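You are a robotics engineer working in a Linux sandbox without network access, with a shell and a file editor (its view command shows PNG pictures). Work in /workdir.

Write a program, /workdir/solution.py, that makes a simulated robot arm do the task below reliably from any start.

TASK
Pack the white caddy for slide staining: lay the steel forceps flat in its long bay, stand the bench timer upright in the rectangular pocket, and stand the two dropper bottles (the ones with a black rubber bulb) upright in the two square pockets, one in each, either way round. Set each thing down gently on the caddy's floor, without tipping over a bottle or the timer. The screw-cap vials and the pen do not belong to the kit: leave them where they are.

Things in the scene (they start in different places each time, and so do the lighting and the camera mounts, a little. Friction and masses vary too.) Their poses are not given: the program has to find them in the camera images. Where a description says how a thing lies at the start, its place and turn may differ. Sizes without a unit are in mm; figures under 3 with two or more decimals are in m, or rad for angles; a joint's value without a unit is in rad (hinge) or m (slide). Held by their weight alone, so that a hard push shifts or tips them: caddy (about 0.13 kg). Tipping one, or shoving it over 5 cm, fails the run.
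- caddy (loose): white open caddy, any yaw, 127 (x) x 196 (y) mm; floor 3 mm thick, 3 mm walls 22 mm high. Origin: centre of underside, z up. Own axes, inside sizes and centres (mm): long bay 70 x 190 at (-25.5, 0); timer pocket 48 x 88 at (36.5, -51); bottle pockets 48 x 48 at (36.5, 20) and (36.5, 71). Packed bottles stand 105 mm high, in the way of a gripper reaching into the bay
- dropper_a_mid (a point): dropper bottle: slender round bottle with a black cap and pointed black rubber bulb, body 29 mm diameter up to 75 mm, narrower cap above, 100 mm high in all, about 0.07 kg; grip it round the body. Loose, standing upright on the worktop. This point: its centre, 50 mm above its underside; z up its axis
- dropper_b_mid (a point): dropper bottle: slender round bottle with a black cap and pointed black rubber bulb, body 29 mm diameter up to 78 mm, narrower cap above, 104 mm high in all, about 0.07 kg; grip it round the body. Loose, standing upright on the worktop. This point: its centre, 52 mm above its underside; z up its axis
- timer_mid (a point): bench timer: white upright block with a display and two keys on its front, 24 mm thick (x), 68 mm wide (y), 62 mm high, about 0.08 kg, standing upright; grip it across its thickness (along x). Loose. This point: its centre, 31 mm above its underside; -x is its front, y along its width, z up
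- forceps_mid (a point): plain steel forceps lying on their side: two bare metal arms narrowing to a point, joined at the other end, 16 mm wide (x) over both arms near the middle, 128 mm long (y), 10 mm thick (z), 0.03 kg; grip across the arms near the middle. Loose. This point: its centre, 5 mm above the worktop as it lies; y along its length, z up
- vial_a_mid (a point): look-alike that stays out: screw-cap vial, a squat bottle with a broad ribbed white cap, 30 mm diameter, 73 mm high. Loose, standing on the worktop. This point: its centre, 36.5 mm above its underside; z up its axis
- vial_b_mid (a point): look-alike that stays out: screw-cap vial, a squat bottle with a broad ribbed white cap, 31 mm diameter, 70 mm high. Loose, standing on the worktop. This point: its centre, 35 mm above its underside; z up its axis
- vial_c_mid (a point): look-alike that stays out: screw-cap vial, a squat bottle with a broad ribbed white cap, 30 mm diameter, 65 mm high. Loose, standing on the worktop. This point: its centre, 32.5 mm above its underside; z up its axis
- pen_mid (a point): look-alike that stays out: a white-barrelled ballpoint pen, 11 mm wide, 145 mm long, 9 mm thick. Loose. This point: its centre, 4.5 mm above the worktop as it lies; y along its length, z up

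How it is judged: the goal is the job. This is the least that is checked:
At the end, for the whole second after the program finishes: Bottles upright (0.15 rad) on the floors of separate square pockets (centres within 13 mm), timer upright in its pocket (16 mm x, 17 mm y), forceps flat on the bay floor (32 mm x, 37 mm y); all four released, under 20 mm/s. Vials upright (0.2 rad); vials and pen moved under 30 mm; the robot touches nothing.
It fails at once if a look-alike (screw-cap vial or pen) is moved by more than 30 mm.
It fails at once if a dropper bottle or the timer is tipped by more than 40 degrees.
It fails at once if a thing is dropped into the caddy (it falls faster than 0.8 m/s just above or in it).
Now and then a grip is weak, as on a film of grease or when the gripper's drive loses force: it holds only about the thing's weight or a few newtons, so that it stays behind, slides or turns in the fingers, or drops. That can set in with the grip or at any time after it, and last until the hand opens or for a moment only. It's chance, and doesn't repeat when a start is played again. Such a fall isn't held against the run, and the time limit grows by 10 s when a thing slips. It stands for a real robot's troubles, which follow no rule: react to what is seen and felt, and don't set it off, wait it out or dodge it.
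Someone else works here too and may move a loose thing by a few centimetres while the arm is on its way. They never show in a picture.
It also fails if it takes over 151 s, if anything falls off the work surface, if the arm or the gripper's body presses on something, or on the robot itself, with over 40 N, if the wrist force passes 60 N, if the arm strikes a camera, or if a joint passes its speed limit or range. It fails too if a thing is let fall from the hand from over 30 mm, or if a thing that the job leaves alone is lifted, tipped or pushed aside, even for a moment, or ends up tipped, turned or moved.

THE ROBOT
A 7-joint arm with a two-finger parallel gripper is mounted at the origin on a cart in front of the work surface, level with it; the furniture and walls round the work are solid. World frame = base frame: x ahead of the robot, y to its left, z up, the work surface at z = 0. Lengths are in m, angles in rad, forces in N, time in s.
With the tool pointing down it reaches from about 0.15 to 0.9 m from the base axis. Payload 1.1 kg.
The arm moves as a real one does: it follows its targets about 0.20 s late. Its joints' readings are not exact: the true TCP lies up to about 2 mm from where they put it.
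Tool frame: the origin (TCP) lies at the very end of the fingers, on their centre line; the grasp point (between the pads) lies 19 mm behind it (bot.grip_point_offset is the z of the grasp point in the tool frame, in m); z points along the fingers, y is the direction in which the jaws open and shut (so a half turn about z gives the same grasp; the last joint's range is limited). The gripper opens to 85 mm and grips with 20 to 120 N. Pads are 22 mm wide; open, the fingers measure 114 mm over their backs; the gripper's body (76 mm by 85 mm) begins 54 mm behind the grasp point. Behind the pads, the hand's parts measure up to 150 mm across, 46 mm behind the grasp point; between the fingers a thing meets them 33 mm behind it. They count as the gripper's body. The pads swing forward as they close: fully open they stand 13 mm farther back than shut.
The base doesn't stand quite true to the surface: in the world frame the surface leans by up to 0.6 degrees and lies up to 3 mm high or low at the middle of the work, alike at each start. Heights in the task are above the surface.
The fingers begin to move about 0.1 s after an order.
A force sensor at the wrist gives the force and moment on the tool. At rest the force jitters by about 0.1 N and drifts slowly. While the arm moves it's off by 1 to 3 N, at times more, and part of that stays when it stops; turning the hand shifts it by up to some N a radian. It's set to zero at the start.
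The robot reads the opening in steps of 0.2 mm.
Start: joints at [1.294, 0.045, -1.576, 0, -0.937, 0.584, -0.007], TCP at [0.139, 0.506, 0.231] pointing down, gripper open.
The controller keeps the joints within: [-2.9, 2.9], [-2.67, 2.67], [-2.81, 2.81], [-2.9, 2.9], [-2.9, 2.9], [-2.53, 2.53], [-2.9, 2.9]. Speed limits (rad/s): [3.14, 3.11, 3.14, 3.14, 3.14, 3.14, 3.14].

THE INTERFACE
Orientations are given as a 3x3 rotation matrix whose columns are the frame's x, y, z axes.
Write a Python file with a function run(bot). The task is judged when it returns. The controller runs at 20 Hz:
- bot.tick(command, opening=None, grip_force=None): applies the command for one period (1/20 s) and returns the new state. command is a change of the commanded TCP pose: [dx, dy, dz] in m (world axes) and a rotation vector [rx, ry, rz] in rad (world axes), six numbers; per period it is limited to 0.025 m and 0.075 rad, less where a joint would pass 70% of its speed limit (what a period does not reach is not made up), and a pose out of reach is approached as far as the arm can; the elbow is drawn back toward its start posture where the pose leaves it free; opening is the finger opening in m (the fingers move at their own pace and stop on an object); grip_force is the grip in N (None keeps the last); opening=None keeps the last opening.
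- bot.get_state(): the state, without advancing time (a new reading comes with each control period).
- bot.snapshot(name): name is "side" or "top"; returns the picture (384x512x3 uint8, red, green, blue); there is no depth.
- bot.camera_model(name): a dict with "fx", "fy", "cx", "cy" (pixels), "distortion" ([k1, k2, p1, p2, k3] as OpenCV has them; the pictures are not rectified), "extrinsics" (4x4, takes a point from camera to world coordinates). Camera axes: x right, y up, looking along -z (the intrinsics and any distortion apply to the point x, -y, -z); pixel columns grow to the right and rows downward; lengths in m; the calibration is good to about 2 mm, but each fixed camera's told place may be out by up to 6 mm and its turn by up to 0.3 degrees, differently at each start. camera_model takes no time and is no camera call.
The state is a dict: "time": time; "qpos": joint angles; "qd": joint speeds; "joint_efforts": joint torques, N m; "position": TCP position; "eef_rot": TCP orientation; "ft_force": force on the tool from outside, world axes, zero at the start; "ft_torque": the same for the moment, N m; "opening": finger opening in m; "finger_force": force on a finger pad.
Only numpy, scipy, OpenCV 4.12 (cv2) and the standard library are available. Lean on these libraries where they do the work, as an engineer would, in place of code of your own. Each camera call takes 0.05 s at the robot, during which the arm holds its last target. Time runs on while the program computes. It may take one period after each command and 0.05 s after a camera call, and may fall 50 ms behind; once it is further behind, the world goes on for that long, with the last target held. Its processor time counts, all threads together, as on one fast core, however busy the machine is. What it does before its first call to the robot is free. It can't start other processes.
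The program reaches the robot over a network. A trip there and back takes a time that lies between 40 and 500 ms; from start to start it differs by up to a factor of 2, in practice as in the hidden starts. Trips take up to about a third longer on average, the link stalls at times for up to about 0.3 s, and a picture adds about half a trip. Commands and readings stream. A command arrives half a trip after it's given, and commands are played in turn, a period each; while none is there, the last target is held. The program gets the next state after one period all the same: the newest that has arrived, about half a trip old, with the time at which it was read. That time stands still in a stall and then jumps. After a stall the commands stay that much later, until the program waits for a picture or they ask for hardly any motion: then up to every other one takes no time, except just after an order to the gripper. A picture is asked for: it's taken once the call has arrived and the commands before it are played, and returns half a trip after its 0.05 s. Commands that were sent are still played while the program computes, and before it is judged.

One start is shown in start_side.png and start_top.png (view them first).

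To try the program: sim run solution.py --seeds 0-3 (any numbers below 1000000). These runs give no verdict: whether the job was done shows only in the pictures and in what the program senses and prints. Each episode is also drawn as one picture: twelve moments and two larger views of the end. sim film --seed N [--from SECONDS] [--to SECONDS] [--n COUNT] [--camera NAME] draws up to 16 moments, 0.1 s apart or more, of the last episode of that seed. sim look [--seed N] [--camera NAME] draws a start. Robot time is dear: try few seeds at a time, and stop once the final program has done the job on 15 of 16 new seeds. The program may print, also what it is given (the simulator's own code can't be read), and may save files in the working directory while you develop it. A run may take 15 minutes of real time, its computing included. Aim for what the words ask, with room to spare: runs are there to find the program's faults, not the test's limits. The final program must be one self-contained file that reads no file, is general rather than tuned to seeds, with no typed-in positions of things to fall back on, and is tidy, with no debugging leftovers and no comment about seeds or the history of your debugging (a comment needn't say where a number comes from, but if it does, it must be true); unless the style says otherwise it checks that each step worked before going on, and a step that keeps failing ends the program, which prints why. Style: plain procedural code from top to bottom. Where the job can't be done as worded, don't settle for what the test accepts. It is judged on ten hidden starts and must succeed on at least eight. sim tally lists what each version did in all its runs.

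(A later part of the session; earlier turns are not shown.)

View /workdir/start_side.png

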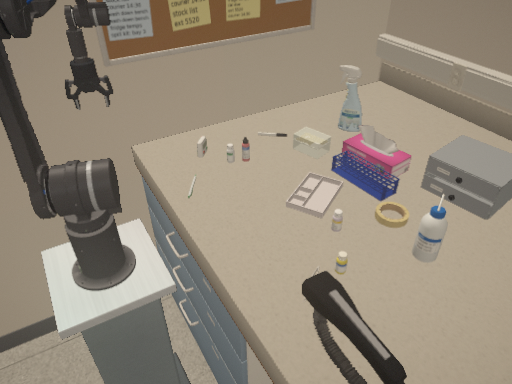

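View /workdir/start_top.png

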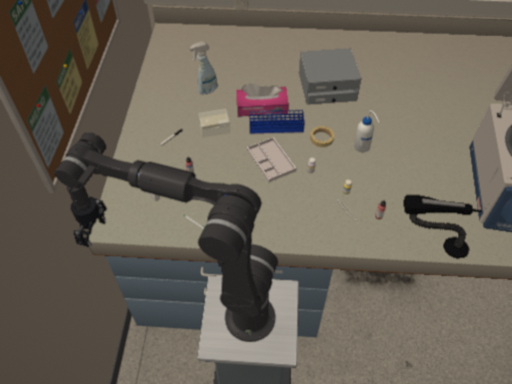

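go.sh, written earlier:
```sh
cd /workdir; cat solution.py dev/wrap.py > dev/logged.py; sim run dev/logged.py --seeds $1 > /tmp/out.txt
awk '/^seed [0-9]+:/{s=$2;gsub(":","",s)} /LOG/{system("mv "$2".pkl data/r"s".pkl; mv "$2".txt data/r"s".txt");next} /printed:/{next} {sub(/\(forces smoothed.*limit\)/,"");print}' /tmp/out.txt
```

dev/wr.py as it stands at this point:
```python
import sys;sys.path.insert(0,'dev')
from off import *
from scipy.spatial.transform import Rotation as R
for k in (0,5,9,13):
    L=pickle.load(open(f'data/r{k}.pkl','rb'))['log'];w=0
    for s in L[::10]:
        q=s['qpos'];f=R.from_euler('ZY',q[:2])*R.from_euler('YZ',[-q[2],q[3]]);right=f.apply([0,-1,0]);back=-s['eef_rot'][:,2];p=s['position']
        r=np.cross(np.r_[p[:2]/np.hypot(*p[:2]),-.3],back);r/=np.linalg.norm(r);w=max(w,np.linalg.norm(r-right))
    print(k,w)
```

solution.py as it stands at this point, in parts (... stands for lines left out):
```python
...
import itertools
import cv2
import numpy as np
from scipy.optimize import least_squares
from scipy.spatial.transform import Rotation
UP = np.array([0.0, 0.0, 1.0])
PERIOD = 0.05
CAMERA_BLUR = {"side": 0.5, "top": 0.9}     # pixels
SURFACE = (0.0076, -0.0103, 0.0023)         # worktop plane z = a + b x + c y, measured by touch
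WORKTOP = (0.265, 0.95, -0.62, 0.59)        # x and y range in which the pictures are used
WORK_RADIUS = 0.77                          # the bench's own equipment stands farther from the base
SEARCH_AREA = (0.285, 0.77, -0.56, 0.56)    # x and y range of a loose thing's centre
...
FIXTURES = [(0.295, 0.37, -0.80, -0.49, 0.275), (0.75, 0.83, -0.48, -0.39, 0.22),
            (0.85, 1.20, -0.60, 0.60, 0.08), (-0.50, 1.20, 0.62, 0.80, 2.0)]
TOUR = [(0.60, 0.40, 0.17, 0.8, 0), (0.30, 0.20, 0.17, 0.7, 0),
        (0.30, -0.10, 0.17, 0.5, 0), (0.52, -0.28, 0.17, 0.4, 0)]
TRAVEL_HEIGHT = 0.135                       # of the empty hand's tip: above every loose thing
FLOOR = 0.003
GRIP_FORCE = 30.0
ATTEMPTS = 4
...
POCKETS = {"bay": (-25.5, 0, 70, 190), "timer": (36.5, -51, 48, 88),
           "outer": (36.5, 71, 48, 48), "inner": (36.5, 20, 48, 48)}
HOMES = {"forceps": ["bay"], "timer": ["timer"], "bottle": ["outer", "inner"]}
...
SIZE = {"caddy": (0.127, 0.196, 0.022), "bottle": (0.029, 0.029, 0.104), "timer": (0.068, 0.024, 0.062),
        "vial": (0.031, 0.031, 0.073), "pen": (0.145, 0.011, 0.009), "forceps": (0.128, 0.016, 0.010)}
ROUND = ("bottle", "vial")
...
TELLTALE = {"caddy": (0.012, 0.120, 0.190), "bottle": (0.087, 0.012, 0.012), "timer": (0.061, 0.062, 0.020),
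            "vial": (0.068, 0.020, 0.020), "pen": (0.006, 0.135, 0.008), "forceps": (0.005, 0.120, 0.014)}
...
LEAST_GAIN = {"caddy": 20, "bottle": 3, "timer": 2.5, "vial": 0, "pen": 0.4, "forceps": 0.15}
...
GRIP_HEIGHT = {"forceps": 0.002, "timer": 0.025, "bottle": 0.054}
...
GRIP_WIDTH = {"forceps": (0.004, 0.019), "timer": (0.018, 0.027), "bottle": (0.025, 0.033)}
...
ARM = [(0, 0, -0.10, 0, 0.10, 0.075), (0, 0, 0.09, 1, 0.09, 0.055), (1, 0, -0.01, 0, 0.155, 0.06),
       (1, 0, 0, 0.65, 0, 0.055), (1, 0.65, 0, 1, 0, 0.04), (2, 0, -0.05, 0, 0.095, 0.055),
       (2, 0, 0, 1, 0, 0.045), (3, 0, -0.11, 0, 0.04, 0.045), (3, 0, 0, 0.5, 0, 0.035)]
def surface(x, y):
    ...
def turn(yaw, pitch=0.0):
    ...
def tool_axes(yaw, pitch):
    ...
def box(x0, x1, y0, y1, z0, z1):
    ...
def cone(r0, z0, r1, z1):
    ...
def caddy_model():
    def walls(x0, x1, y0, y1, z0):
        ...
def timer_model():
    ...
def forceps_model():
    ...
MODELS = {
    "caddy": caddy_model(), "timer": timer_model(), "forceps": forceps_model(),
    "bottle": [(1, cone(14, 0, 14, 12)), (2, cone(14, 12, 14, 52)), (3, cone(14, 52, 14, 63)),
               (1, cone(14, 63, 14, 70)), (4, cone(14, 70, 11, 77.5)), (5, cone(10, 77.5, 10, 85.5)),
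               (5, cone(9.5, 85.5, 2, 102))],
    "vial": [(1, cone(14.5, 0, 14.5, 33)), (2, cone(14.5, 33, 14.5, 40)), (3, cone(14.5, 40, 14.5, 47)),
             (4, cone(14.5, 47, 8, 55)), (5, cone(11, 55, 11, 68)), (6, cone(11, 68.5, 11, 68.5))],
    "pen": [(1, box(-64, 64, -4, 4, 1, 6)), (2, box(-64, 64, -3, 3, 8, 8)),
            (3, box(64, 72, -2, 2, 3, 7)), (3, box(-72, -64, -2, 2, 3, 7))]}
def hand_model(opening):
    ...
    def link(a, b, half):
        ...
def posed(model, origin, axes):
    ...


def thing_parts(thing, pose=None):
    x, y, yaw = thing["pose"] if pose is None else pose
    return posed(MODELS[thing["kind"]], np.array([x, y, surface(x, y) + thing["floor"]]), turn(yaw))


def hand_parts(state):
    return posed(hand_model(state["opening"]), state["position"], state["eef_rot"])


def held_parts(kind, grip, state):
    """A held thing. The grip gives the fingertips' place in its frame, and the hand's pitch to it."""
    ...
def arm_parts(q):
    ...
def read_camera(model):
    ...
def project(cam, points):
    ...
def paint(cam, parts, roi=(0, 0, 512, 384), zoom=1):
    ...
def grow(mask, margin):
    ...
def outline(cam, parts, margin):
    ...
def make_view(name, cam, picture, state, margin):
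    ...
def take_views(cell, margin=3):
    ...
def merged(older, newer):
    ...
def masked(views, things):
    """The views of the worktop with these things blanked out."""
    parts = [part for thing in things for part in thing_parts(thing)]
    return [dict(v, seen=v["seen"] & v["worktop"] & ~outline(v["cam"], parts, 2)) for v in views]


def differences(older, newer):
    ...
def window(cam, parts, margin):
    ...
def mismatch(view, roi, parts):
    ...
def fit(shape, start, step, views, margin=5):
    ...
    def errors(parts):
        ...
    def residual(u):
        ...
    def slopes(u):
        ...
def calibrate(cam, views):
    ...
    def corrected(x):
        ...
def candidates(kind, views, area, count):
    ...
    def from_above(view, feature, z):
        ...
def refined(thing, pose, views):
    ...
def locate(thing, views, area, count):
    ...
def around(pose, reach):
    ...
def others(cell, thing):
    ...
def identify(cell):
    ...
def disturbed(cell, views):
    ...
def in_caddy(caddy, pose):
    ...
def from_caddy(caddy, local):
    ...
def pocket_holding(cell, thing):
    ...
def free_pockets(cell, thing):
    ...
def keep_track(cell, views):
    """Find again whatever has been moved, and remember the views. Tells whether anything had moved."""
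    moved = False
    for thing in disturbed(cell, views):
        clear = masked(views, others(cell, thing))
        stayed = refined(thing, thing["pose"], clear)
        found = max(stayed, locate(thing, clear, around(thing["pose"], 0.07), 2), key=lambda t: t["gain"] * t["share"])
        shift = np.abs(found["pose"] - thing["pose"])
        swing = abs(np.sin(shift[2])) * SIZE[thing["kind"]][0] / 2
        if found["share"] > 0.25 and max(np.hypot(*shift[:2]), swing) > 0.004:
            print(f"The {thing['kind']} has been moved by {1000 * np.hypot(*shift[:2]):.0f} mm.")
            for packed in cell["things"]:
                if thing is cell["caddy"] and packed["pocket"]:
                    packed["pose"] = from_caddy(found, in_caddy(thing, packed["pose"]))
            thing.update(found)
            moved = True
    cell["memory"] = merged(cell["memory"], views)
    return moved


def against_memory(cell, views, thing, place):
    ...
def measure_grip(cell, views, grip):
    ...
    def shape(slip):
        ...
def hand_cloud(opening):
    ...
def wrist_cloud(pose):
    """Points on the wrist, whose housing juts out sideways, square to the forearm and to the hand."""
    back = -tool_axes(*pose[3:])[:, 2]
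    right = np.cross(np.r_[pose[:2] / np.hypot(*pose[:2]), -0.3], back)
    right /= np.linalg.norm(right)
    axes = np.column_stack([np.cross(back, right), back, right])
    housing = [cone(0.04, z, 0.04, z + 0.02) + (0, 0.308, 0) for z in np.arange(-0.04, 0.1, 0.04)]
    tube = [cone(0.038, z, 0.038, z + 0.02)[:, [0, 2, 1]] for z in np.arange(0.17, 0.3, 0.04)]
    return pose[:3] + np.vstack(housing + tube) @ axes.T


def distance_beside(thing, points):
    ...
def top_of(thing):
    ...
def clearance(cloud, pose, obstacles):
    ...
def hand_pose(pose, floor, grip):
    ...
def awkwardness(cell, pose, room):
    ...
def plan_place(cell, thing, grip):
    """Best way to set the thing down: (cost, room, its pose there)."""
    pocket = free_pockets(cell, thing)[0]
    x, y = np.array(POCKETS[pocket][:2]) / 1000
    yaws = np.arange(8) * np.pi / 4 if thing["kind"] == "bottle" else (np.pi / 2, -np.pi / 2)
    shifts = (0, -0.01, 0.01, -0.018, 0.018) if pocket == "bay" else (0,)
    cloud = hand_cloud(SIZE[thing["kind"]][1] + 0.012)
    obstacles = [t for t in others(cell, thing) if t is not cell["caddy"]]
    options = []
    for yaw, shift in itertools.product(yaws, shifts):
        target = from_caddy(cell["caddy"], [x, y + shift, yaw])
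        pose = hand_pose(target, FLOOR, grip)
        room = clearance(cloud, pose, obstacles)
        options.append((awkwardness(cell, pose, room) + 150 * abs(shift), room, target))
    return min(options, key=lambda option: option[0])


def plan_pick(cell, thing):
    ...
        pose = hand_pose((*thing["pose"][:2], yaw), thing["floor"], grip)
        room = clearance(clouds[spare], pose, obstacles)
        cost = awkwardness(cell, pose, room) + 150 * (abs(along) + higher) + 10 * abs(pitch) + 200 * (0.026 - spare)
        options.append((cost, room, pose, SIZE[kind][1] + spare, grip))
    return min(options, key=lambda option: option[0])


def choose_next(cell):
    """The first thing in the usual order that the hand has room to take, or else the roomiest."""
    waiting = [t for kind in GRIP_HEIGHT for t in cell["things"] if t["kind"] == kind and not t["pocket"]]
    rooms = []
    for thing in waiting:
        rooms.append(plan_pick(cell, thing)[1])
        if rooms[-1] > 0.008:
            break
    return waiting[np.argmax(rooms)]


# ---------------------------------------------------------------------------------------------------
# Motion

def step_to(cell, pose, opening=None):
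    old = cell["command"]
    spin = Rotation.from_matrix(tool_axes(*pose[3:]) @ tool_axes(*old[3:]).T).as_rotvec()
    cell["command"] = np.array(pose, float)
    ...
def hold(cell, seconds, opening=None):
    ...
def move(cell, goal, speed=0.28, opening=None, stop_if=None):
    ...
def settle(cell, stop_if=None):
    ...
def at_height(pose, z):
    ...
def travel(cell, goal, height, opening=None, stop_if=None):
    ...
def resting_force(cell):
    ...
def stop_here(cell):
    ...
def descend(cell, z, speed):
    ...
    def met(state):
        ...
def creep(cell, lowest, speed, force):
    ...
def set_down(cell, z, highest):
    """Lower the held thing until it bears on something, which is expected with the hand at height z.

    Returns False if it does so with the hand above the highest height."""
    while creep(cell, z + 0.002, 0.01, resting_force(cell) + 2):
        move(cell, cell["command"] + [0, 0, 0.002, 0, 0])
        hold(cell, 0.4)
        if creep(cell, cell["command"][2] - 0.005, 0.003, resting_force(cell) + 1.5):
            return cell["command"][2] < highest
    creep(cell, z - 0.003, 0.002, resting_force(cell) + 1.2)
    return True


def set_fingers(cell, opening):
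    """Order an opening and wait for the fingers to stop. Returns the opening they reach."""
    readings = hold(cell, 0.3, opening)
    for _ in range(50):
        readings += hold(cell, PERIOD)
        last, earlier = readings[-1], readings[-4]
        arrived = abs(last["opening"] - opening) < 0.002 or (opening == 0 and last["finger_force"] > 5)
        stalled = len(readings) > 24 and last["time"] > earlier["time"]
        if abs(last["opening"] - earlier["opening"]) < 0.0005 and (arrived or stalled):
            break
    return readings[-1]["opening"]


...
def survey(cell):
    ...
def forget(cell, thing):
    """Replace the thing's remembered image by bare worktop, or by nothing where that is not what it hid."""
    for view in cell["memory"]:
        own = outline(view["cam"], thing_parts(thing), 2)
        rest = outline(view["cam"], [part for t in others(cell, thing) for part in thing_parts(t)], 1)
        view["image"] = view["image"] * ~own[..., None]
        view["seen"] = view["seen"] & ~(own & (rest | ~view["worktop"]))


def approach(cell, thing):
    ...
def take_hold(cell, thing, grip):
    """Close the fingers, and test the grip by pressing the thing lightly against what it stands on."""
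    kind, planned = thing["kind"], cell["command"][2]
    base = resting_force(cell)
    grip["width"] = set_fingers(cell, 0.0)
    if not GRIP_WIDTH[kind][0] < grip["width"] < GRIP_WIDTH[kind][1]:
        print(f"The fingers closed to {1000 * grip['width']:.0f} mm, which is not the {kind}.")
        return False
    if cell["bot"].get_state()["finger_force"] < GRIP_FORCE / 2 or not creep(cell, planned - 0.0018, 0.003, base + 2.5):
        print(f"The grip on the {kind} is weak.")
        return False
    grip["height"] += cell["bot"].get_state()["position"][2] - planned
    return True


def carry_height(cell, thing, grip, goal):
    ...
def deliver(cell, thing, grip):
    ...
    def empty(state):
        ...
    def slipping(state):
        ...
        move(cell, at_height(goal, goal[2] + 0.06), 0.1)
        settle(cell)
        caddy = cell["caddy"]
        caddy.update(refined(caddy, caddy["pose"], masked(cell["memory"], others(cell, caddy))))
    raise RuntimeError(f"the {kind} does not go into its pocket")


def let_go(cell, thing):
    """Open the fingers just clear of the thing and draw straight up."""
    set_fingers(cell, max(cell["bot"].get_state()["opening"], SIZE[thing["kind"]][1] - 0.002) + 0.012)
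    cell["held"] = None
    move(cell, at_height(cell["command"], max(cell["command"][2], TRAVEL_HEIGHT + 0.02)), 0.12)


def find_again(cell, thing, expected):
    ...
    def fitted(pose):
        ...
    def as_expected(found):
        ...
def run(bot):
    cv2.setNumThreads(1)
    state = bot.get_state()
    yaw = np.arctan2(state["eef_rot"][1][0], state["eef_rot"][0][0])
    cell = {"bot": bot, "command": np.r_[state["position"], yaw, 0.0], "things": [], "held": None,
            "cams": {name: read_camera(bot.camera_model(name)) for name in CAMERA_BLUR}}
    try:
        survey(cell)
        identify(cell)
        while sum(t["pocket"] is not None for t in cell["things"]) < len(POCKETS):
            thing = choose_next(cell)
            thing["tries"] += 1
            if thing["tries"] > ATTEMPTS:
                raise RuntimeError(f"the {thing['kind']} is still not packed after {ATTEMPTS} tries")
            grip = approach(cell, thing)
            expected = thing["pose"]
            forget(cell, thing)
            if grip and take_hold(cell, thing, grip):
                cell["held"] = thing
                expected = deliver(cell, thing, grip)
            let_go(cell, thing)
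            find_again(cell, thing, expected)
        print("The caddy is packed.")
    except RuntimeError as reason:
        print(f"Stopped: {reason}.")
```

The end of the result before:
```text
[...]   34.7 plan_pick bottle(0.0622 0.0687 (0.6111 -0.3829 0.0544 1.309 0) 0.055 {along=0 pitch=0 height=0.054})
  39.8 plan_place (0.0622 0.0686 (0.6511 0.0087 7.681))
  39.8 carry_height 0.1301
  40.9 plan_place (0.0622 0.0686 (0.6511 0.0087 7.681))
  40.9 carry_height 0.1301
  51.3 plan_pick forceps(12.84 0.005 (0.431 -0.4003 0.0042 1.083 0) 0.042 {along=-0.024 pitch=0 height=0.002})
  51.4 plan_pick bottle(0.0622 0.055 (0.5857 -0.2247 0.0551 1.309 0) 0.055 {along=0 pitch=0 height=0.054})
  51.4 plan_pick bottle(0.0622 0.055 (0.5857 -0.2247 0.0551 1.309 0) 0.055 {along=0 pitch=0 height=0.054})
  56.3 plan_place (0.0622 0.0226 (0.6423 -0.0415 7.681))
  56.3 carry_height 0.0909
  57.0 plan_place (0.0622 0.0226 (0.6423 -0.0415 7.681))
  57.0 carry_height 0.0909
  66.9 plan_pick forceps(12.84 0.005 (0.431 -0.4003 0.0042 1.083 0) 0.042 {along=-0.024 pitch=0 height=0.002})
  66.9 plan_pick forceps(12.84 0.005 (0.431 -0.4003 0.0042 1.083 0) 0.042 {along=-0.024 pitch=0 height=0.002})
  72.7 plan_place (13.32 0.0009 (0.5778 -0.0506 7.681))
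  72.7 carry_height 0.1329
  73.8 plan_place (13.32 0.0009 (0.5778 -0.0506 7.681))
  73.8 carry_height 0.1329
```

```bash
cd /workdir; python3 - <<'E'
s=open('solution.py').read()
def rep(a,b):
    global s
    assert s.count(a)==1,a
    s=s.replace(a,b)
def between(a,b,new):
    global s
    i=s.index(a);j=s.index(b,i) if b else len(s);s=s[:i]+new+s[j:]
rep('''    right = np.cross(np.r_[pose[:2] / np.hypot(*pose[:2]), -0.3], back)
''','''    outward = (pose[:3] + 0.42 * back)[:2]
    right = np.cross(np.r_[outward / np.hypot(*outward), -0.3], back)
''')
between('def choose_next','# -----','''def choose_next(cell):
    """The next thing in the usual order, unless another thing of the kit is in the hand's way to it."""
    first, *rest = [t for kind in GRIP_HEIGHT for t in cell["things"] if t["kind"] == kind and not t["pocket"]]
    room = plan_pick(cell, first)[1]
    near = [t for t in rest if np.linalg.norm((t["pose"] - first["pose"])[:2]) < 0.15]
    if room < 0.008 and near:
        blocker = min(near, key=lambda t: plan_pick(dict(cell, things=others(cell, t)), first)[0])
        if plan_pick(dict(cell, things=others(cell, blocker)), first)[1] > room + 0.002:
            return blocker if plan_pick(cell, blocker)[1] > room else first
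    return first


''')
rep('''    shifts = (0, -0.01, 0.01, -0.018, 0.018) if pocket == "bay" else (0,)''','''    shifts = itertools.product((0, -0.005), (0, -0.01, 0.01, -0.02, 0.02)) if pocket == "bay" else [(0, 0)]''')
rep("for yaw, shift in itertools.product(yaws, shifts):","for yaw, (dx, dy) in itertools.product(yaws, shifts):")
rep("[x, y + shift, yaw]","[x + dx, y + dy, yaw]")
rep("+ 150 * abs(shift), room","+ 500 * abs(dx) + 150 * abs(dy), room")
rep("cloud = hand_cloud(SIZE[thing[\"kind\"]][1] + 0.012)","cloud = hand_cloud(grip[\"width\"] + 0.012)")
open('solution.py','w').write(s)
E
sed -i 's/np.r_\[p\[:2\]\/np.hypot(\*p\[:2\]),-.3\]/np.r_[(p+.42*back)[:2]\/np.hypot(*(p+.42*back)[:2]),-.3]/' dev/wr.py; python3 dev/wr.py
cat > dev/inj_stray.py <<'E'

def inject(B, bot):
    # first try of the forceps and of the first bottle ends on the worktop, the timer's in the bay; the program is told "pocket"
    real = globals()['deliver']; done = set()
    def deliver(cell, thing, grip):
        kind = thing['kind']
        if kind in done: return real(cell, thing, grip)
        done.add(kind); target = plan_place(cell, thing, grip)[2]; floor = 0
        if kind == 'timer': stray = from_caddy(cell['caddy'], [-0.012, 0.055, in_caddy(cell['caddy'], target)[2]]); floor = FLOOR
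        G = [np.array([x, y, target[2] + 0.4]) for x in np.arange(.36, .66, .02) for y in np.arange(-.3, .3, .02)]
        if kind == 'timer': stray = None
        stray = max(G, key=lambda g: min(distance_beside(t, g[None]).min() for t in others(cell, thing)) - .1 * np.hypot(*(g - target)[:2])); floor = 0
        goal = hand_pose(stray, floor, grip)
        travel(cell, at_height(goal, goal[2] + .01), goal[2] + .125); move(cell, at_height(goal, goal[2] + .004), .03); settle(cell)
        print(f'INJ {kind} left at {stray.round(3)}')
        return target
    globals()['deliver'] = deliver
E
cat > dev/inj_slip.py <<'E'

def inject(B, bot):
    # the fingers part for a moment early in each kind's first lift; on the second try the thing sits lower and turned
    real = globals()['deliver']; hold0 = globals()['take_hold']; n = {}; tick = B.tick
    def deliver(cell, thing, grip):
        k = thing['kind']; n[k] = n.get(k, 0) + 1
        if n[k] == 1:
            z0 = cell['command'][2]; left = [3]
            def t(s, c, o=None, g=None):
                if cell['command'][2] > z0 + .012 and left[0] >= 0:
                    o = grip['width'] + .005 if left[0] else 0.0; left[0] -= 1
                return tick(s, c, o, g)
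            B.tick = t
        r = real(cell, thing, grip); B.tick = tick
        return r
    def take_hold(cell, thing, grip):
        k = thing['kind']
        if n.get(k) == 1:
            d = {'forceps': [0, 0, .0035, 0, .33], 'timer': [0, 0, .012, 0, -.3], 'bottle': [0, 0, .011, 0, 0]}[k]
            move(cell, cell['command'] + d, .05); settle(cell); print(f'INJ {k} off by {d}')
        return hold0(cell, thing, grip)
    globals().update(deliver=deliver, take_hold=take_hold)
E
cat > dev/inj_move.py <<'E'

def inject(B, bot):
    # after the survey the robot itself shifts the caddy, the forceps and the timer, and the program is not told
    real = globals()['identify']
    def identify(cell):
        real(cell)
        for t in cell['things']:
            if t['kind'] in ('forceps', 'timer'):
                _, room, pose, op, grip = plan_pick(cell, t)
                travel(cell, at_height(pose, pose[2] + .02), .135, op); move(cell, pose, .05); settle(cell); set_fingers(cell, 0.0)
                D = [np.array([.028 * np.cos(a), .028 * np.sin(a), 0, .25, 0]) for a in np.arange(8) * np.pi / 4]
                d = max(D, key=lambda d: clearance(hand_cloud(op), pose + d, others(cell, t)))
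                travel(cell, pose + d + [0, 0, .002, 0, 0], pose[2] + .008); settle(cell); set_fingers(cell, op)
                print(f"INJ {t['kind']} -> {(t['pose'] + d[[0, 1, 3]]).round(4)}")
        p = from_caddy(cell['caddy'], [-.035, 0.02, np.pi / 2]); g = hand_pose(p, FLOOR, dict(along=0, height=.008, pitch=0))
        travel(cell, at_height(g, g[2] + .02), .135, 0.0); move(cell, g, .05)
        move(cell, g + np.r_[turn(cell['caddy']['pose'][2]) @ [-.04, 0, 0], 0, 0], .03); move(cell, g + np.r_[turn(cell['caddy']['pose'][2]) @ [-.03, 0, 0], 0, 0], .03); settle(cell)
        move(cell, at_height(cell['command'], .15), .15)
    globals()['identify'] = identify
E
for a in "4 stray" "12 slip" "18 move"; do set -- $a; bash dev/go.sh $1 dev/inj_$2.py; done; grep -hE "measure|find_again|fit" data/r12.txt;  grep -hE "find_again|plan_pick" data/r4.txt data/r18.txt
```

```text
0 0.07455170893188288
5 0.07295765758844991
9 0.07819117559929832
13 0.012680668722364754
seed 4: ran (124.84 s, 7.58 s of it while the program computed)
  peaks : {'wrist_N': 11.46, 'joint_speed': 0.45}
    21.8 INJ forceps left at [0.36  0.16  2.477]
    50.3 INJ timer left at [0.36  0.16  5.618]
    62.5 The grip on the timer is weak.
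    88.4 INJ bottle left at [0.36  0.22  5.618]
    123.4 The caddy is packed.
seed 4 drawn, picture: /workdir/pics/film_41_4.png
1 run
seed 12: ran (115.61 s, 4.98 s of it while the program computed)
  peaks : {'wrist_N': 24.62, 'joint_speed': 0.36}
    19.4 The forceps is slipping as it is lifted.
    26.6 INJ forceps off by [0, 0, 0.0035, 0, 0.33]
    32.0 The forceps has turned in the fingers by 19 degrees.
    47.6 The timer is slipping as it is lifted.
    60.7 INJ timer off by [0, 0, 0.012, 0, -0.3]
    65.7 The timer has turned in the fingers by -17 degrees.
    82.4 The bottle is slipping as it is lifted.
    94.5 INJ bottle off by [0, 0, 0.011, 0, 0]
    96.3 The grip on the bottle is weak.
    102.5 INJ bottle off by [0, 0, 0.011, 0, 0]
    104.2 The grip on the bottle is weak.
    110.3 INJ bottle off by [0, 0, 0.011, 0, 0]
    112.0 The grip on the bottle is weak.
    114.2 Stopped: the bottle is still not packed after 4 tries.
seed 12 drawn, picture: /workdir/pics/film_42_12.png
1 run
seed 18: ran (72.81 s, 8.27 s of it while the program computed)
  peaks : {'wrist_N': 8.12, 'joint_speed': 0.45}
    19.6 INJ timer -> [0.4666 0.4154 1.4055]
    26.9 INJ forceps -> [ 0.4508 -0.1861  2.0921]
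    39.0 The caddy has been moved by 26 mm.
    39.2 The timer has been moved by 29 mm.
    39.4 The forceps has been moved by 30 mm.
    71.5 Stopped: the forceps cannot be found again; it may have fallen over.
seed 18 drawn, picture: /workdir/pics/film_43_18.png
1 run
  22.1 find_again ({kind=forceps tries=1 pose=(0.3644 0.3366 0.7582) gain=2.425 share=0.7568} (-0.286 -0.1337))
  32.0 fit ((-0.0057 0.0256) 0 0)
  32.0 fit ((-0.001 -0.349) 0 0)
  32.0 fit ((0.0038 0.3296) 2.088 0.6696)
  32.0 measure_grip (0.0038 0.3296)
  33.6 fit ((0.0062 -0.0379) 1.369 0.68)
  33.7 fit ((0.0042 -0.2855) 0 0)
  33.7 fit ((-0.0072 0.3017) 0.5902 0.2848)
  33.7 measure_grip (0.0062 -0)
  41.1 find_again ({kind=forceps pocket=bay tries=2 pose=(0.6536 0.0591 5.802) gain=11.24 share=0.8389} (-3.429 0.5651))
  56.2 find_again ({kind=timer tries=1 pose=(0.5089 0.2746 0.8757) gain=8.962 share=0.8734} (1.456 -0.3598))
  65.6 fit ((0.0109 -0.2967) 10.19 0.8025)
  65.6 fit ((0.0119 -0.3018) 10.27 0.8071)
  65.6 fit ((0.0015 0.3011) 6.181 0.4858)
  65.7 fit ((0.0117 -0.3068) 10.25 0.8069)
  65.7 fit ((0.0132 -0.2387) 9.836 0.7739)
  65.7 measure_grip (0.0119 -0.3018)
  67.2 fit ((0.0008 -0.0149) 5.147 0.565)
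  67.3 fit ((0.0113 -0.0922) 6.728 0.7365)
  67.3 fit ((0 0.2728) 4.706 0.5152)
  67.4 fit ((0.0117 -0.0528) 6.681 0.7329)
  67.4 fit ((0.0125 -0.0244) 6.572 0.7208)
  67.4 measure_grip (0.0113 -0)
  76.5 find_again ({kind=timer pocket=timer tries=2 pose=(0.5874 0.0236 5.808) gain=18.62 share=0.8049} (3.265 -1.29))
  90.7 find_again ({kind=bottle tries=1 pose=(0.5347 0.4008 0) gain=13.87 share=0.9151} (0.5879 3.27))
  98.3 find_again ({kind=bottle tries=2 pose=(0.5355 0.4014 0) gain=13.92 share=0.9184} (0.7051 0.5574))
 106.3 find_again ({kind=bottle tries=3 pose=(0.5361 0.4021 0) gain=14.03 share=0.919} (0.6551 0.7428))
 114.2 find_again ({kind=bottle tries=4 pose=(0.5368 0.4029 0) gain=14.12 share=0.9265} (0.6734 0.8063))
  12.1 plan_pick forceps(0.2341 0.0774 (0.4931 0.186 0.0049 0.7345 0) 0.042 {along=0 pitch=0 height=0.002})
  12.2 plan_pick forceps(0.2341 0.0774 (0.4931 0.186 0.0049 0.7345 0) 0.042 {along=0 pitch=0 height=0.002})
  24.7 find_again ({kind=forceps tries=1 pose=(0.3595 0.1582 2.442) gain=3.504 share=0.8155} (-242.6 191.3))
  24.8 plan_pick forceps(0.0243 0.1361 (0.3595 0.1582 0.0063 2.442 0) 0.042 {along=0 pitch=0 height=0.002})
  24.8 plan_pick forceps(0.0243 0.1361 (0.3595 0.1582 0.0063 2.442 0) 0.042 {along=0 pitch=0 height=0.002})
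  39.9 find_again ({kind=forceps pocket=bay tries=2 pose=(0.602 -0.0334 2.069) gain=10.73 share=0.8171} (-0.0408 -0.2036))
  40.2 plan_pick timer(1.135 0.0468 (0.5209 -0.209 0.0268 0.4558 0) 0.05 {along=0 pitch=0 height=0.025})
  40.5 plan_pick timer(1.135 0.0468 (0.5209 -0.209 0.0268 0.4558 0) 0.05 {along=0 pitch=0 height=0.025})
  56.0 find_again ({kind=timer tries=1 pose=(0.3591 0.1605 2.474) gain=16.33 share=0.9278} (-164.1 179.1))
  56.1 plan_pick timer(0.9575 0.1318 (0.3591 0.1605 0.0293 -0.6678 0) 0.05 {along=0 pitch=0 height=0.025})
  56.3 plan_pick timer(0.9575 0.1318 (0.3591 0.1605 0.0293 -0.6678 0) 0.05 {along=0 pitch=0 height=0.025})
  64.7 find_again ({kind=timer tries=2 pose=(0.3587 0.1591 2.478) gain=12.73 share=0.9205} (-0.3859 -1.419))
  64.9 plan_pick timer(0.0031 0.1329 (0.3587 0.1591 0.0293 -0.6634 0) 0.05 {along=0 pitch=0 height=0.025})
  65.1 plan_pick timer(0.0031 0.1329 (0.3587 0.1591 0.0293 -0.6634 0) 0.05 {along=0 pitch=0 height=0.025})
  80.1 find_again ({kind=timer pocket=timer tries=3 pose=(0.5227 -0.0185 5.247) gain=16.8 share=0.8438} (-0.4801 0.0534))
  80.1 plan_pick bottle(0.0123 0.0571 (0.3463 0.3637 0.0589 -1.047 0) 0.055 {along=0 pitch=0 height=0.054})
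  80.1 plan_pick bottle(0.0123 0.0571 (0.3463 0.3637 0.0589 -1.047 0) 0.055 {along=0 pitch=0 height=0.054})
  90.5 find_again ({kind=bottle tries=1 pose=(0.3603 0.2209 0) gain=19.25 share=0.8974} (-221.9 346.2))
  90.5 plan_pick bottle(0.0845 0.1589 (0.3603 0.2209 0.0584 -0.7854 0) 0.055 {along=0 pitch=0 height=0.054})
  90.6 plan_pick bottle(0.0845 0.1589 (0.3603 0.2209 0.0584 -0.7854 0) 0.055 {along=0 pitch=0 height=0.054})
 105.8 find_again ({kind=bottle pocket=outer tries=2 pose=(0.5819 -0.1255 0) gain=39.78 share=0.8707} (-0.3912 -0.2128))
 105.8 plan_pick bottle(0.0123 0.1226 (0.4634 0.4409 0.0578 -1.047 0) 0.055 {along=0 pitch=0 height=0.054})
 105.8 plan_pick bottle(0.0123 0.1226 (0.4634 0.4409 0.0578 -1.047 0) 0.055 {along=0 pitch=0 height=0.054})
 123.4 find_again ({kind=bottle pocket=inner tries=1 pose=(0.557 -0.0799 0) gain=25.72 share=0.8397} (-0.5911 0.81))
  12.8 plan_pick timer(0.5289 0.0312 (0.4864 0.3956 0.0285 1.155 0) 0.05 {along=0 pitch=0 height=0.025})
  19.6 plan_pick forceps(0.3056 0.0696 (0.4706 -0.2059 0.0043 1.842 0) 0.042 {along=0 pitch=0 height=0.002})
  35.6 plan_pick forceps(0.1721 0.0696 (0.4706 -0.2059 0.0043 -1.3 0) 0.042 {along=0 pitch=0 height=0.002})
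  35.7 plan_pick forceps(0.1721 0.0696 (0.4706 -0.2059 0.0043 -1.3 0) 0.042 {along=0 pitch=0 height=0.002})
  39.5 plan_pick forceps(0.1587 0.1086 (0.4486 -0.1854 0.0046 -1.073 0) 0.042 {along=0 pitch=0 height=0.002})
```

```bash
cd /workdir; tail -22 data/r18.txt; python3 - <<'E'
import pickle,sys,numpy as np
D=pickle.load(open('data/r12.pkl','rb'))
for s in D['log']:
    if 94.8<s['time']<96.4: print(round(s['time'],2),(s['position']*1000).round(1),s['ft_force'].round(1),round(s['opening']*1000,1),round(s['finger_force'],1))
F=[np.linalg.norm(s['ft_force']) for s in D['log']];print([(round(s['time'],1),round(f)) for s,f in zip(D['log'],F) if f>12])
E
```

View /workdir/pics/film_43_18.png

```text
  35.7 plan_pick forceps(0.1721 0.0696 (0.4706 -0.2059 0.0043 -1.3 0) 0.042 {along=0 pitch=0 height=0.002})
  38.5 disturbed (caddy timer forceps)
  39.0 >>> The caddy has been moved by 26 mm.
  39.2 >>> The timer has been moved by 29 mm.
  39.4 >>> The forceps has been moved by 30 mm.
  39.5 plan_pick forceps(0.1587 0.1086 (0.4486 -0.1854 0.0046 -1.073 0) 0.042 {along=0 pitch=0 height=0.002})
  42.0 disturbed (caddy)
  44.9 set_fingers (0 0.0138 31.61)
  45.0 creep (True 0.003 0.0025)
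  45.0 plan_place (0.0398 0.0658 (0.6538 0.0494 5.267))
  45.0 carry_height 0.0482
  45.5 plan_place (0.0398 0.0658 (0.6538 0.0494 5.267))
  45.5 carry_height 0.0482
  47.8 fit ((0.0085 -0.01) 3.952 0.0892)
  47.8 fit ((0.0004 -0.3355) 1.502 0.0318)
  47.8 fit ((0.0004 0.3525) 0.8453 0.0203)
  47.8 measure_grip (0 0)
  47.8 disturbed (caddy)
  51.9 creep (False 0.01 0)
  53.8 creep (True 0.002 0.0032)
  54.3 set_fingers (0.026 0.0261 0)
  71.5 >>> Stopped: the forceps cannot be found again; it may have fallen over.
94.85 [534.8 401.1  68.3] [-0.4  0.4 -0. ] 55.0 0.0
94.9 [534.8 401.1  68.4] [-0.2  0.2 -0. ] 55.0 0.0
94.94 [534.9 401.2  68.4] [0.2 0.4 0.1] 50.2 0.0
94.99 [534.9 401.2  68.5] [-0.2  0.4  0.2] 43.1 0.0
95.05 [534.9 401.2  68.6] [-0.1  0.2  0.1] 34.3 0.0
95.1 [534.8 401.2  68.7] [ 0.1 -0.   1.3] 28.0 29.9
95.14 [534.8 401.3  68.7] [-0.2  0.1 -0.3] 28.0 29.5
95.18 [534.8 401.3  68.7] [-0.1  0.3 -0.3] 28.0 29.5
95.25 [534.8 401.3  68.7] [ 0.1  0.2 -0.6] 28.0 29.5
95.3 [534.8 401.3  68.7] [-0.1  0.2 -0.5] 28.0 29.5
95.35 [534.8 401.3  68.7] [-0.1  0.2 -0.4] 28.0 29.5
95.39 [534.8 401.3  68.7] [-0.2  0.3 -0.2] 28.0 29.5
95.43 [534.8 401.3  68.7] [-0.1  0.3 -0.4] 28.0 29.5
95.5 [534.8 401.3  68.7] [ 0.1  0.2 -0.6] 28.0 29.5
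95.55 [534.8 401.3  68.7] [-0.1  0.5 -0.3] 28.0 29.5
95.6 [534.8 401.3  68.7] [-0.2  0.5 -0.5] 28.0 29.5
95.65 [534.8 401.3  68.7] [ 0.   0.3 -0.2] 28.0 29.5
95.7 [534.8 401.3  68.7] [ 0.   0.4 -0.5] 28.0 29.5
95.74 [534.8 401.3  68.7] [-0.1  0.3 -0.2] 28.0 29.5
95.8 [534.8 401.3  68.7] [ 0.1  0.1 -0.4] 28.0 29.5
95.85 [534.8 401.3  68.7] [-0.2  0.1 -0.5] 28.0 29.5
95.9 [534.8 401.3  68.7] [-0.2  0.4 -0.4] 28.0 29.5
95.95 [534.8 401.3  68.7] [-0.1  0.3 -0.3] 28.0 29.5
95.98 [534.8 401.3  68.7] [ 0.1  0.2 -0.2] 28.0 29.5
96.03 [534.8 401.3  68.7] [-0.1  0.5 -0.5] 28.0 29.5
96.1 [534.8 401.3  68.7] [-0.   0.3 -0.5] 28.0 29.5
96.15 [534.8 401.3  68.7] [-0.   0.2 -0.3] 28.0 29.5
96.2 [534.8 401.3  68.7] [-0.1  0.4 -0.5] 28.0 29.5
96.25 [534.9 401.4  68.7] [ 0.1  0.5 -0.3] 28.0 29.5
96.3 [535.  401.5  68.7] [-0.2  0.4 -0.4] 28.0 29.5
96.35 [535.1 401.5  68.7] [ 0.1  0.1 -0.6] 28.0 29.5
[(51.3, 16), (51.3, 19), (51.4, 23), (51.5, 25), (51.5, 25), (51.5, 25), (51.6, 25), (51.6, 25), (51.7, 21), (51.7, 19), (51.8, 18), (51.9, 17), (51.9, 17), (52.0, 17), (52.0, 17), (52.0, 17), (52.1, 17), (52.1, 17), (52.2, 17), (52.2, 17), (52.3, 17), (52.4, 17), (52.4, 16), (52.5, 17), (52.5, 17), (52.5, 17), (52.6, 17), (52.6, 17), (52.7, 17), (52.8, 17), (52.8, 17), (52.9, 17), (52.9, 17), (53.0, 17), (53.0, 17), (53.0, 17), (53.1, 17), (53.1, 17), (53.2, 17), (53.2, 17), (53.3, 17), (53.4, 17), (53.4, 17), (53.4, 17), (53.5, 17), (53.5, 17), (53.6, 17), (53.6, 17), (53.7, 17), (53.8, 17), (53.8, 17), (53.9, 20), (53.9, 20), (53.9, 20), (54.0, 20), (54.0, 20), (54.1, 20), (71.5, 14), (71.5, 17), (71.6, 20), (71.6, 21), (71.7, 23), (71.7, 23), (71.8, 23), (71.8, 23), (71.9, 14), (74.0, 13), (74.1, 13), (74.1, 13), (74.2, 13), (74.2, 14)]
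```

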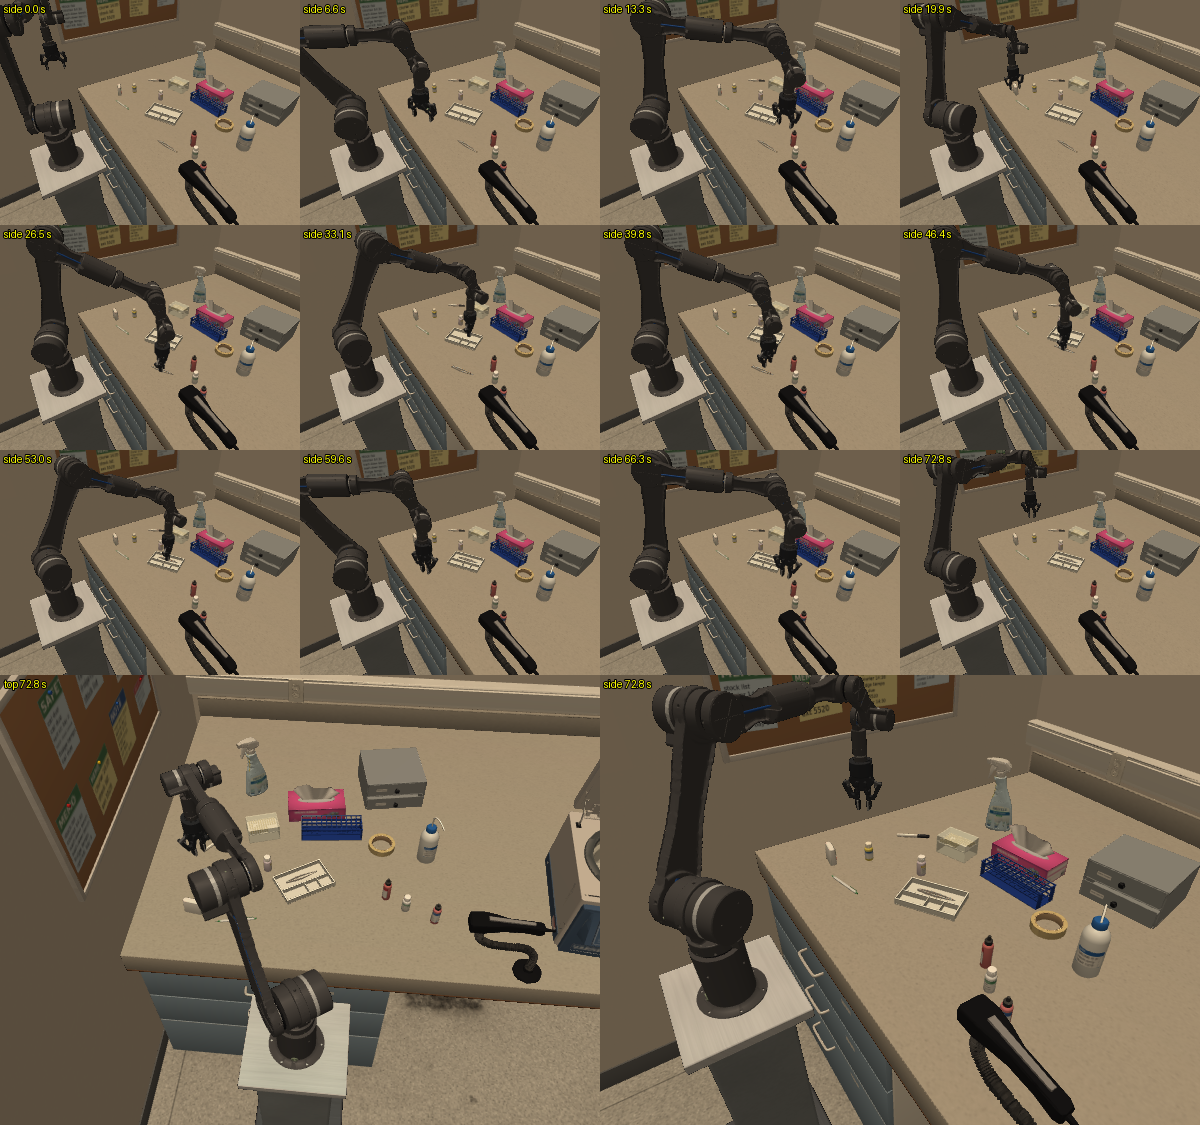

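```bash
cd /workdir; python3 - <<'E'
s=open('solution.py').read()
def rep(a,b):
    global s
    assert s.count(a)==1,a
    s=s.replace(a,b)
def between(a,b,new):
    global s
    i=s.index(a);j=s.index(b,i) if b else len(s);s=s[:i]+new+s[j:]
between('''            for packed in cell["things"]:''','''    cell["memory"] = merged(cell["memory"], views)
    return moved''','''            riders = [t for t in others(cell, thing) if t["floor"] and thing is cell["caddy"]]
            shifted = [dict(t, pose=from_caddy(found, in_caddy(thing, t["pose"]))) for t in riders]
            cell["memory"] = [dict(view, seen=view["seen"] & ~outline(view["cam"], parts_of_all(
                [thing, found] + riders + shifted), 2)) for view in cell["memory"]]
            for old, new in zip([thing] + riders, [found] + shifted):
                old.update(new)
            moved = True
''')
rep('''def hand_parts(state):''','''def parts_of_all(things):
    return [part for thing in things for part in thing_parts(thing)]


def hand_parts(state):''')
rep('''    parts = [part for thing in things for part in thing_parts(thing)]
    return [dict(v, seen''','''    parts = parts_of_all(things)
    return [dict(v, seen''')
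rep('[part for t in others(cell, thing) for part in thing_parts(t)]','parts_of_all(others(cell, thing))')
between('    while creep(cell, z + 0.002','    creep(cell, z - 0.003','''    while creep(cell, z + 0.002, 0.008, resting_force(cell) + 2):
        move(cell, cell["command"] + [0, 0, 0.004, 0, 0])
        hold(cell, 0.4)
        if creep(cell, cell["command"][2] - 0.007, 0.003, resting_force(cell) + 1.5):
            return cell["command"][2] < highest
''')
rep('''    if cell["bot"].get_state()["finger_force"] < GRIP_FORCE / 2 or not creep(cell, planned - 0.0018, 0.003, base + 2.5):''',
'''    lowest = planned - min(0.003, GRIP_HEIGHT[kind])
    if cell["bot"].get_state()["finger_force"] < GRIP_FORCE / 2 or not creep(cell, lowest, 0.003, base + 2.5):''')
between('def deliver','def let_go','''def lift(cell, thing, grip):
    """Raise the thing to its carrying height. If it slips on the way, put it back and return False."""
    def slipping(state):
        return state["opening"] < grip["width"] - 0.003 or state["finger_force"] < GRIP_FORCE / 2

    origin = cell["command"]
    goal = hand_pose(plan_place(cell, thing, grip)[2], FLOOR, grip)
    if move(cell, at_height(origin, carry_height(cell, thing, grip, goal)), 0.12, stop_if=slipping):
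        return True
    print(f"The {thing['kind']} is slipping as it is lifted.")
    if settle(cell, hand_empty):
        descend(cell, min(cell["command"][2], origin[2] + 0.035), 0.06)
        set_down(cell, origin[2], np.inf)
    return False


def past_load(cell, views, grip):
    """The views with the held thing blanked out, wherever it may have slid to."""
    load = [part for drop in (0, 0.015, 0.03) for part in
            held_parts(cell["held"]["kind"], dict(grip, height=grip["height"] + drop), views[0]["state"])]
    return [dict(v, seen=v["seen"] & ~outline(v["cam"], load, 4)) for v in views]


def remembered(cell, thing, pose):
    """Whether the side camera has a current record of the scene behind the thing at this pose."""
    side = cell["memory"][0]
    return side["seen"][outline(side["cam"], thing_parts(thing, pose), 0)].mean() > 0.7


def deliver(cell, thing, grip):
    """Carry the held thing to its pocket and set it down. Returns where it should now be found."""
    kind, corrections, overviews = thing["kind"], 0, 0
    for _ in range(2 * ATTEMPTS):
        _, room, target = plan_place(cell, thing, grip)
        if room < 0:
            raise RuntimeError(f"there is no room to set the {kind} into its pocket")
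        goal = hand_pose(target, FLOOR, grip)
        overview = overviews < 2 and not remembered(cell, thing, target)
        hover = at_height(goal, goal[2] + (0.16 if overview else 0.04))
        if not (travel(cell, hover, carry_height(cell, thing, grip, goal), stop_if=hand_empty)
                and settle(cell, hand_empty)):
            print(f"The {kind} has slipped out of the fingers.")
            return target
        views = take_views(cell)
        slide, tilt = measure_grip(cell, views, grip)
        overviews += overview
        if keep_track(cell, past_load(cell, views, dict(grip, pitch=grip["pitch"] + tilt))) or overview:
            continue
        if tilt and corrections < 2:
            print(f"The {kind} has turned in the fingers by {np.degrees(tilt):.0f} degrees.")
            grip["pitch"] = np.clip(grip["pitch"] + tilt, -0.7, 0.7)
            corrections += 1
            continue
        descend(cell, goal[2] + min(0.022 + slide, 0.04), 0.04)
        if set_down(cell, goal[2], goal[2] + slide + 0.014):
            return target
        print(f"The {kind} meets something above the caddy's floor.")
        move(cell, at_height(goal, goal[2] + 0.16), 0.12)
        settle(cell)
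        views = past_load(cell, take_views(cell), grip)
        keep_track(cell, views)
        caddy = cell["caddy"]
        caddy.update(refined(caddy, caddy["pose"], masked(views, others(cell, caddy))))
    raise RuntimeError(f"the {kind} does not go into its pocket")


''')
rep('''def set_fingers''','''def hand_empty(state):
    return state["opening"] < 0.003


def set_fingers''')
rep('''                expected = deliver(cell, thing, grip)''','''                if lift(cell, thing, grip):
                    expected = deliver(cell, thing, grip)''')
open('solution.py','w').write(s)
s=open('dev/inj_slip.py').read()
s=s.replace("globals()['deliver']","globals()['lift']").replace("def deliver","def lift").replace("deliver=deliver","lift=lift").replace("if n.get(k) == 1:","if n.get(k) == 1 and thing['tries'] == 2:")
open('dev/inj_slip.py','w').write(s)
E
bash dev/go.sh 18 dev/inj_move.py; bash dev/go.sh 16 dev/inj_slip.py; grep -hE "measure|find_again" data/r18.txt data/r16.txt
cat > dev/dips.py <<'E'
import pickle,sys,glob,numpy as np
for f in sys.argv[1:]:
    L=pickle.load(open(f,'rb'))['log'];F=np.array([s['finger_force'] for s in L]);w=np.convolve((F>.05)&(F<15),np.ones(3),'same')==3
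    if w.any(): i=np.nonzero(w)[0];print(f,[(round(L[g[0]]['time'],1),round(L[g[-1]]['time'],1),F[g].mean().round(1),round(L[g[0]]['position'][2],3)) for g in np.split(i,np.nonzero(np.diff(i)>1)[0]+1)])
E
python3 dev/dips.py data/r*.pkl
```

```text
seed 18: ran (114.78 s, 5.88 s of it while the program computed)
  peaks : {'wrist_N': 8.15, 'joint_speed': 0.45}; upsets: ['dropper_a was moved 35 mm at 81.9 s']
    19.5 INJ timer -> [0.4666 0.4154 1.4055]
    26.8 INJ forceps -> [ 0.4508 -0.1861  2.0921]
    38.9 The caddy has been moved by 26 mm.
    39.1 The timer has been moved by 29 mm.
    39.3 The forceps has been moved by 29 mm.
    86.8 The bottle has been moved by 35 mm.
    113.4 The caddy is packed.
seed 18 drawn, picture: /workdir/pics/film_44_18.png
1 run
seed 16: ran (136.74 s, 5.84 s of it while the program computed)
  peaks : {'wrist_N': 16.63, 'joint_speed': 0.46}; upsets: ['dropper_a was moved 20 mm at 1.4 s']
    18.4 The forceps is slipping as it is lifted.
    25.2 INJ forceps off by [0, 0, 0.0035, 0, 0.33]
    29.6 The forceps has turned in the fingers by 17 degrees.
    46.4 The timer is slipping as it is lifted.
    59.6 INJ timer off by [0, 0, 0.012, 0, -0.3]
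    63.7 The timer has turned in the fingers by -17 degrees.
    79.5 The bottle is slipping as it is lifted.
    96.3 INJ bottle off by [0, 0, 0.011, 0, 0]
    117.1 The grip on the bottle is weak.
    135.3 The caddy is packed.
seed 16 drawn, picture: /workdir/pics/film_45_16.png
1 run
  47.9 measure_grip (0.0013 0)
  49.8 measure_grip (0.0032 -0)
  58.5 find_again ({kind=forceps pocket=bay tries=1 pose=(0.6523 0.0503 5.248) gain=8.258 share=0.8129} (-1.302 0.6482))
  69.4 measure_grip (0.0065 0)
  78.3 find_again ({kind=timer pocket=timer tries=1 pose=(0.5733 0.0608 2.149) gain=13.76 share=0.8538} (-0.6441 0.6879))
  86.7 measure_grip (0.0006 0)
  87.4 measure_grip (0 -0)
  95.4 find_again ({kind=bottle pocket=outer tries=1 pose=(0.6402 -0.0422 0) gain=18.55 share=0.8209} (1.656 1.202))
 105.4 measure_grip (0 0)
 113.4 find_again ({kind=bottle pocket=inner tries=1 pose=(0.6111 -0.0008 0) gain=12.85 share=0.8098} (-0.487 -0.5942))
  20.8 find_again ({kind=forceps tries=1 pose=(0.3849 0.2069 2.705) gain=4.916 share=0.7798} (-0.7864 -2.743))
  29.6 measure_grip (0.0053 0.2891)
  31.2 measure_grip (0.0056 -0)
  40.8 find_again ({kind=forceps pocket=bay tries=2 pose=(0.4767 -0.0558 6.908) gain=11.4 share=0.7991} (1.782 1.262))
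  55.2 find_again ({kind=timer tries=1 pose=(0.5713 -0.1559 0.5934) gain=27.36 share=0.8731} (0.0213 -0.0126))
  63.7 measure_grip (0.0127 -0.2914)
  65.3 measure_grip (0.0126 -0)
  74.2 find_again ({kind=timer pocket=timer tries=2 pose=(0.4703 -0.1369 6.887) gain=47.72 share=0.9052} (1.185 0.2259))
  92.3 find_again ({kind=bottle tries=1 pose=(0.6155 -0.2523 0) gain=38.89 share=0.8991} (1.048 -0.5751))
 100.8 measure_grip (0.0093 -0)
 109.6 find_again ({kind=bottle pocket=outer tries=2 pose=(0.5697 -0.0652 0) gain=22.5 share=0.8451} (0.9416 1.423))
 119.2 find_again ({kind=bottle tries=1 pose=(0.5672 0.4391 0) gain=11.58 share=0.9132} (1.26 0.2599))
 127.5 measure_grip (0 0)
 135.3 find_again ({kind=bottle pocket=inner tries=2 pose=(0.5261 -0.0976 0) gain=29 share=0.8822} (-0.9872 -1.53))
data/r12.pkl [(46.8, 46.8, np.float64(6.0), np.float64(0.029))]
data/r16.pkl [(115.8, 117.2, np.float64(3.9), np.float64(0.057))]
data/r18.pkl [(33.4, 34.2, np.float64(0.1), np.float64(0.012))]
data/r20.pkl [(34.1, 34.1, np.float64(0.2), np.float64(0.005))]
data/r30.pkl [(48.3, 48.3, np.float64(0.8), np.float64(0.03)), (56.0, 57.0, np.float64(1.7), np.float64(0.056)), (79.5, 80.5, np.float64(2.9), np.float64(0.058))]
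data/r32.pkl [(53.4, 54.5, np.float64(2.1), np.float64(0.056))]
data/r4.pkl [(61.6, 62.6, np.float64(10.2), np.float64(0.03))]
data/r7.pkl [(48.8, 49.0, np.float64(2.9), np.float64(0.058))]
data/r9.pkl [(55.7, 64.3, np.float64(11.6), np.float64(0.056))]
```

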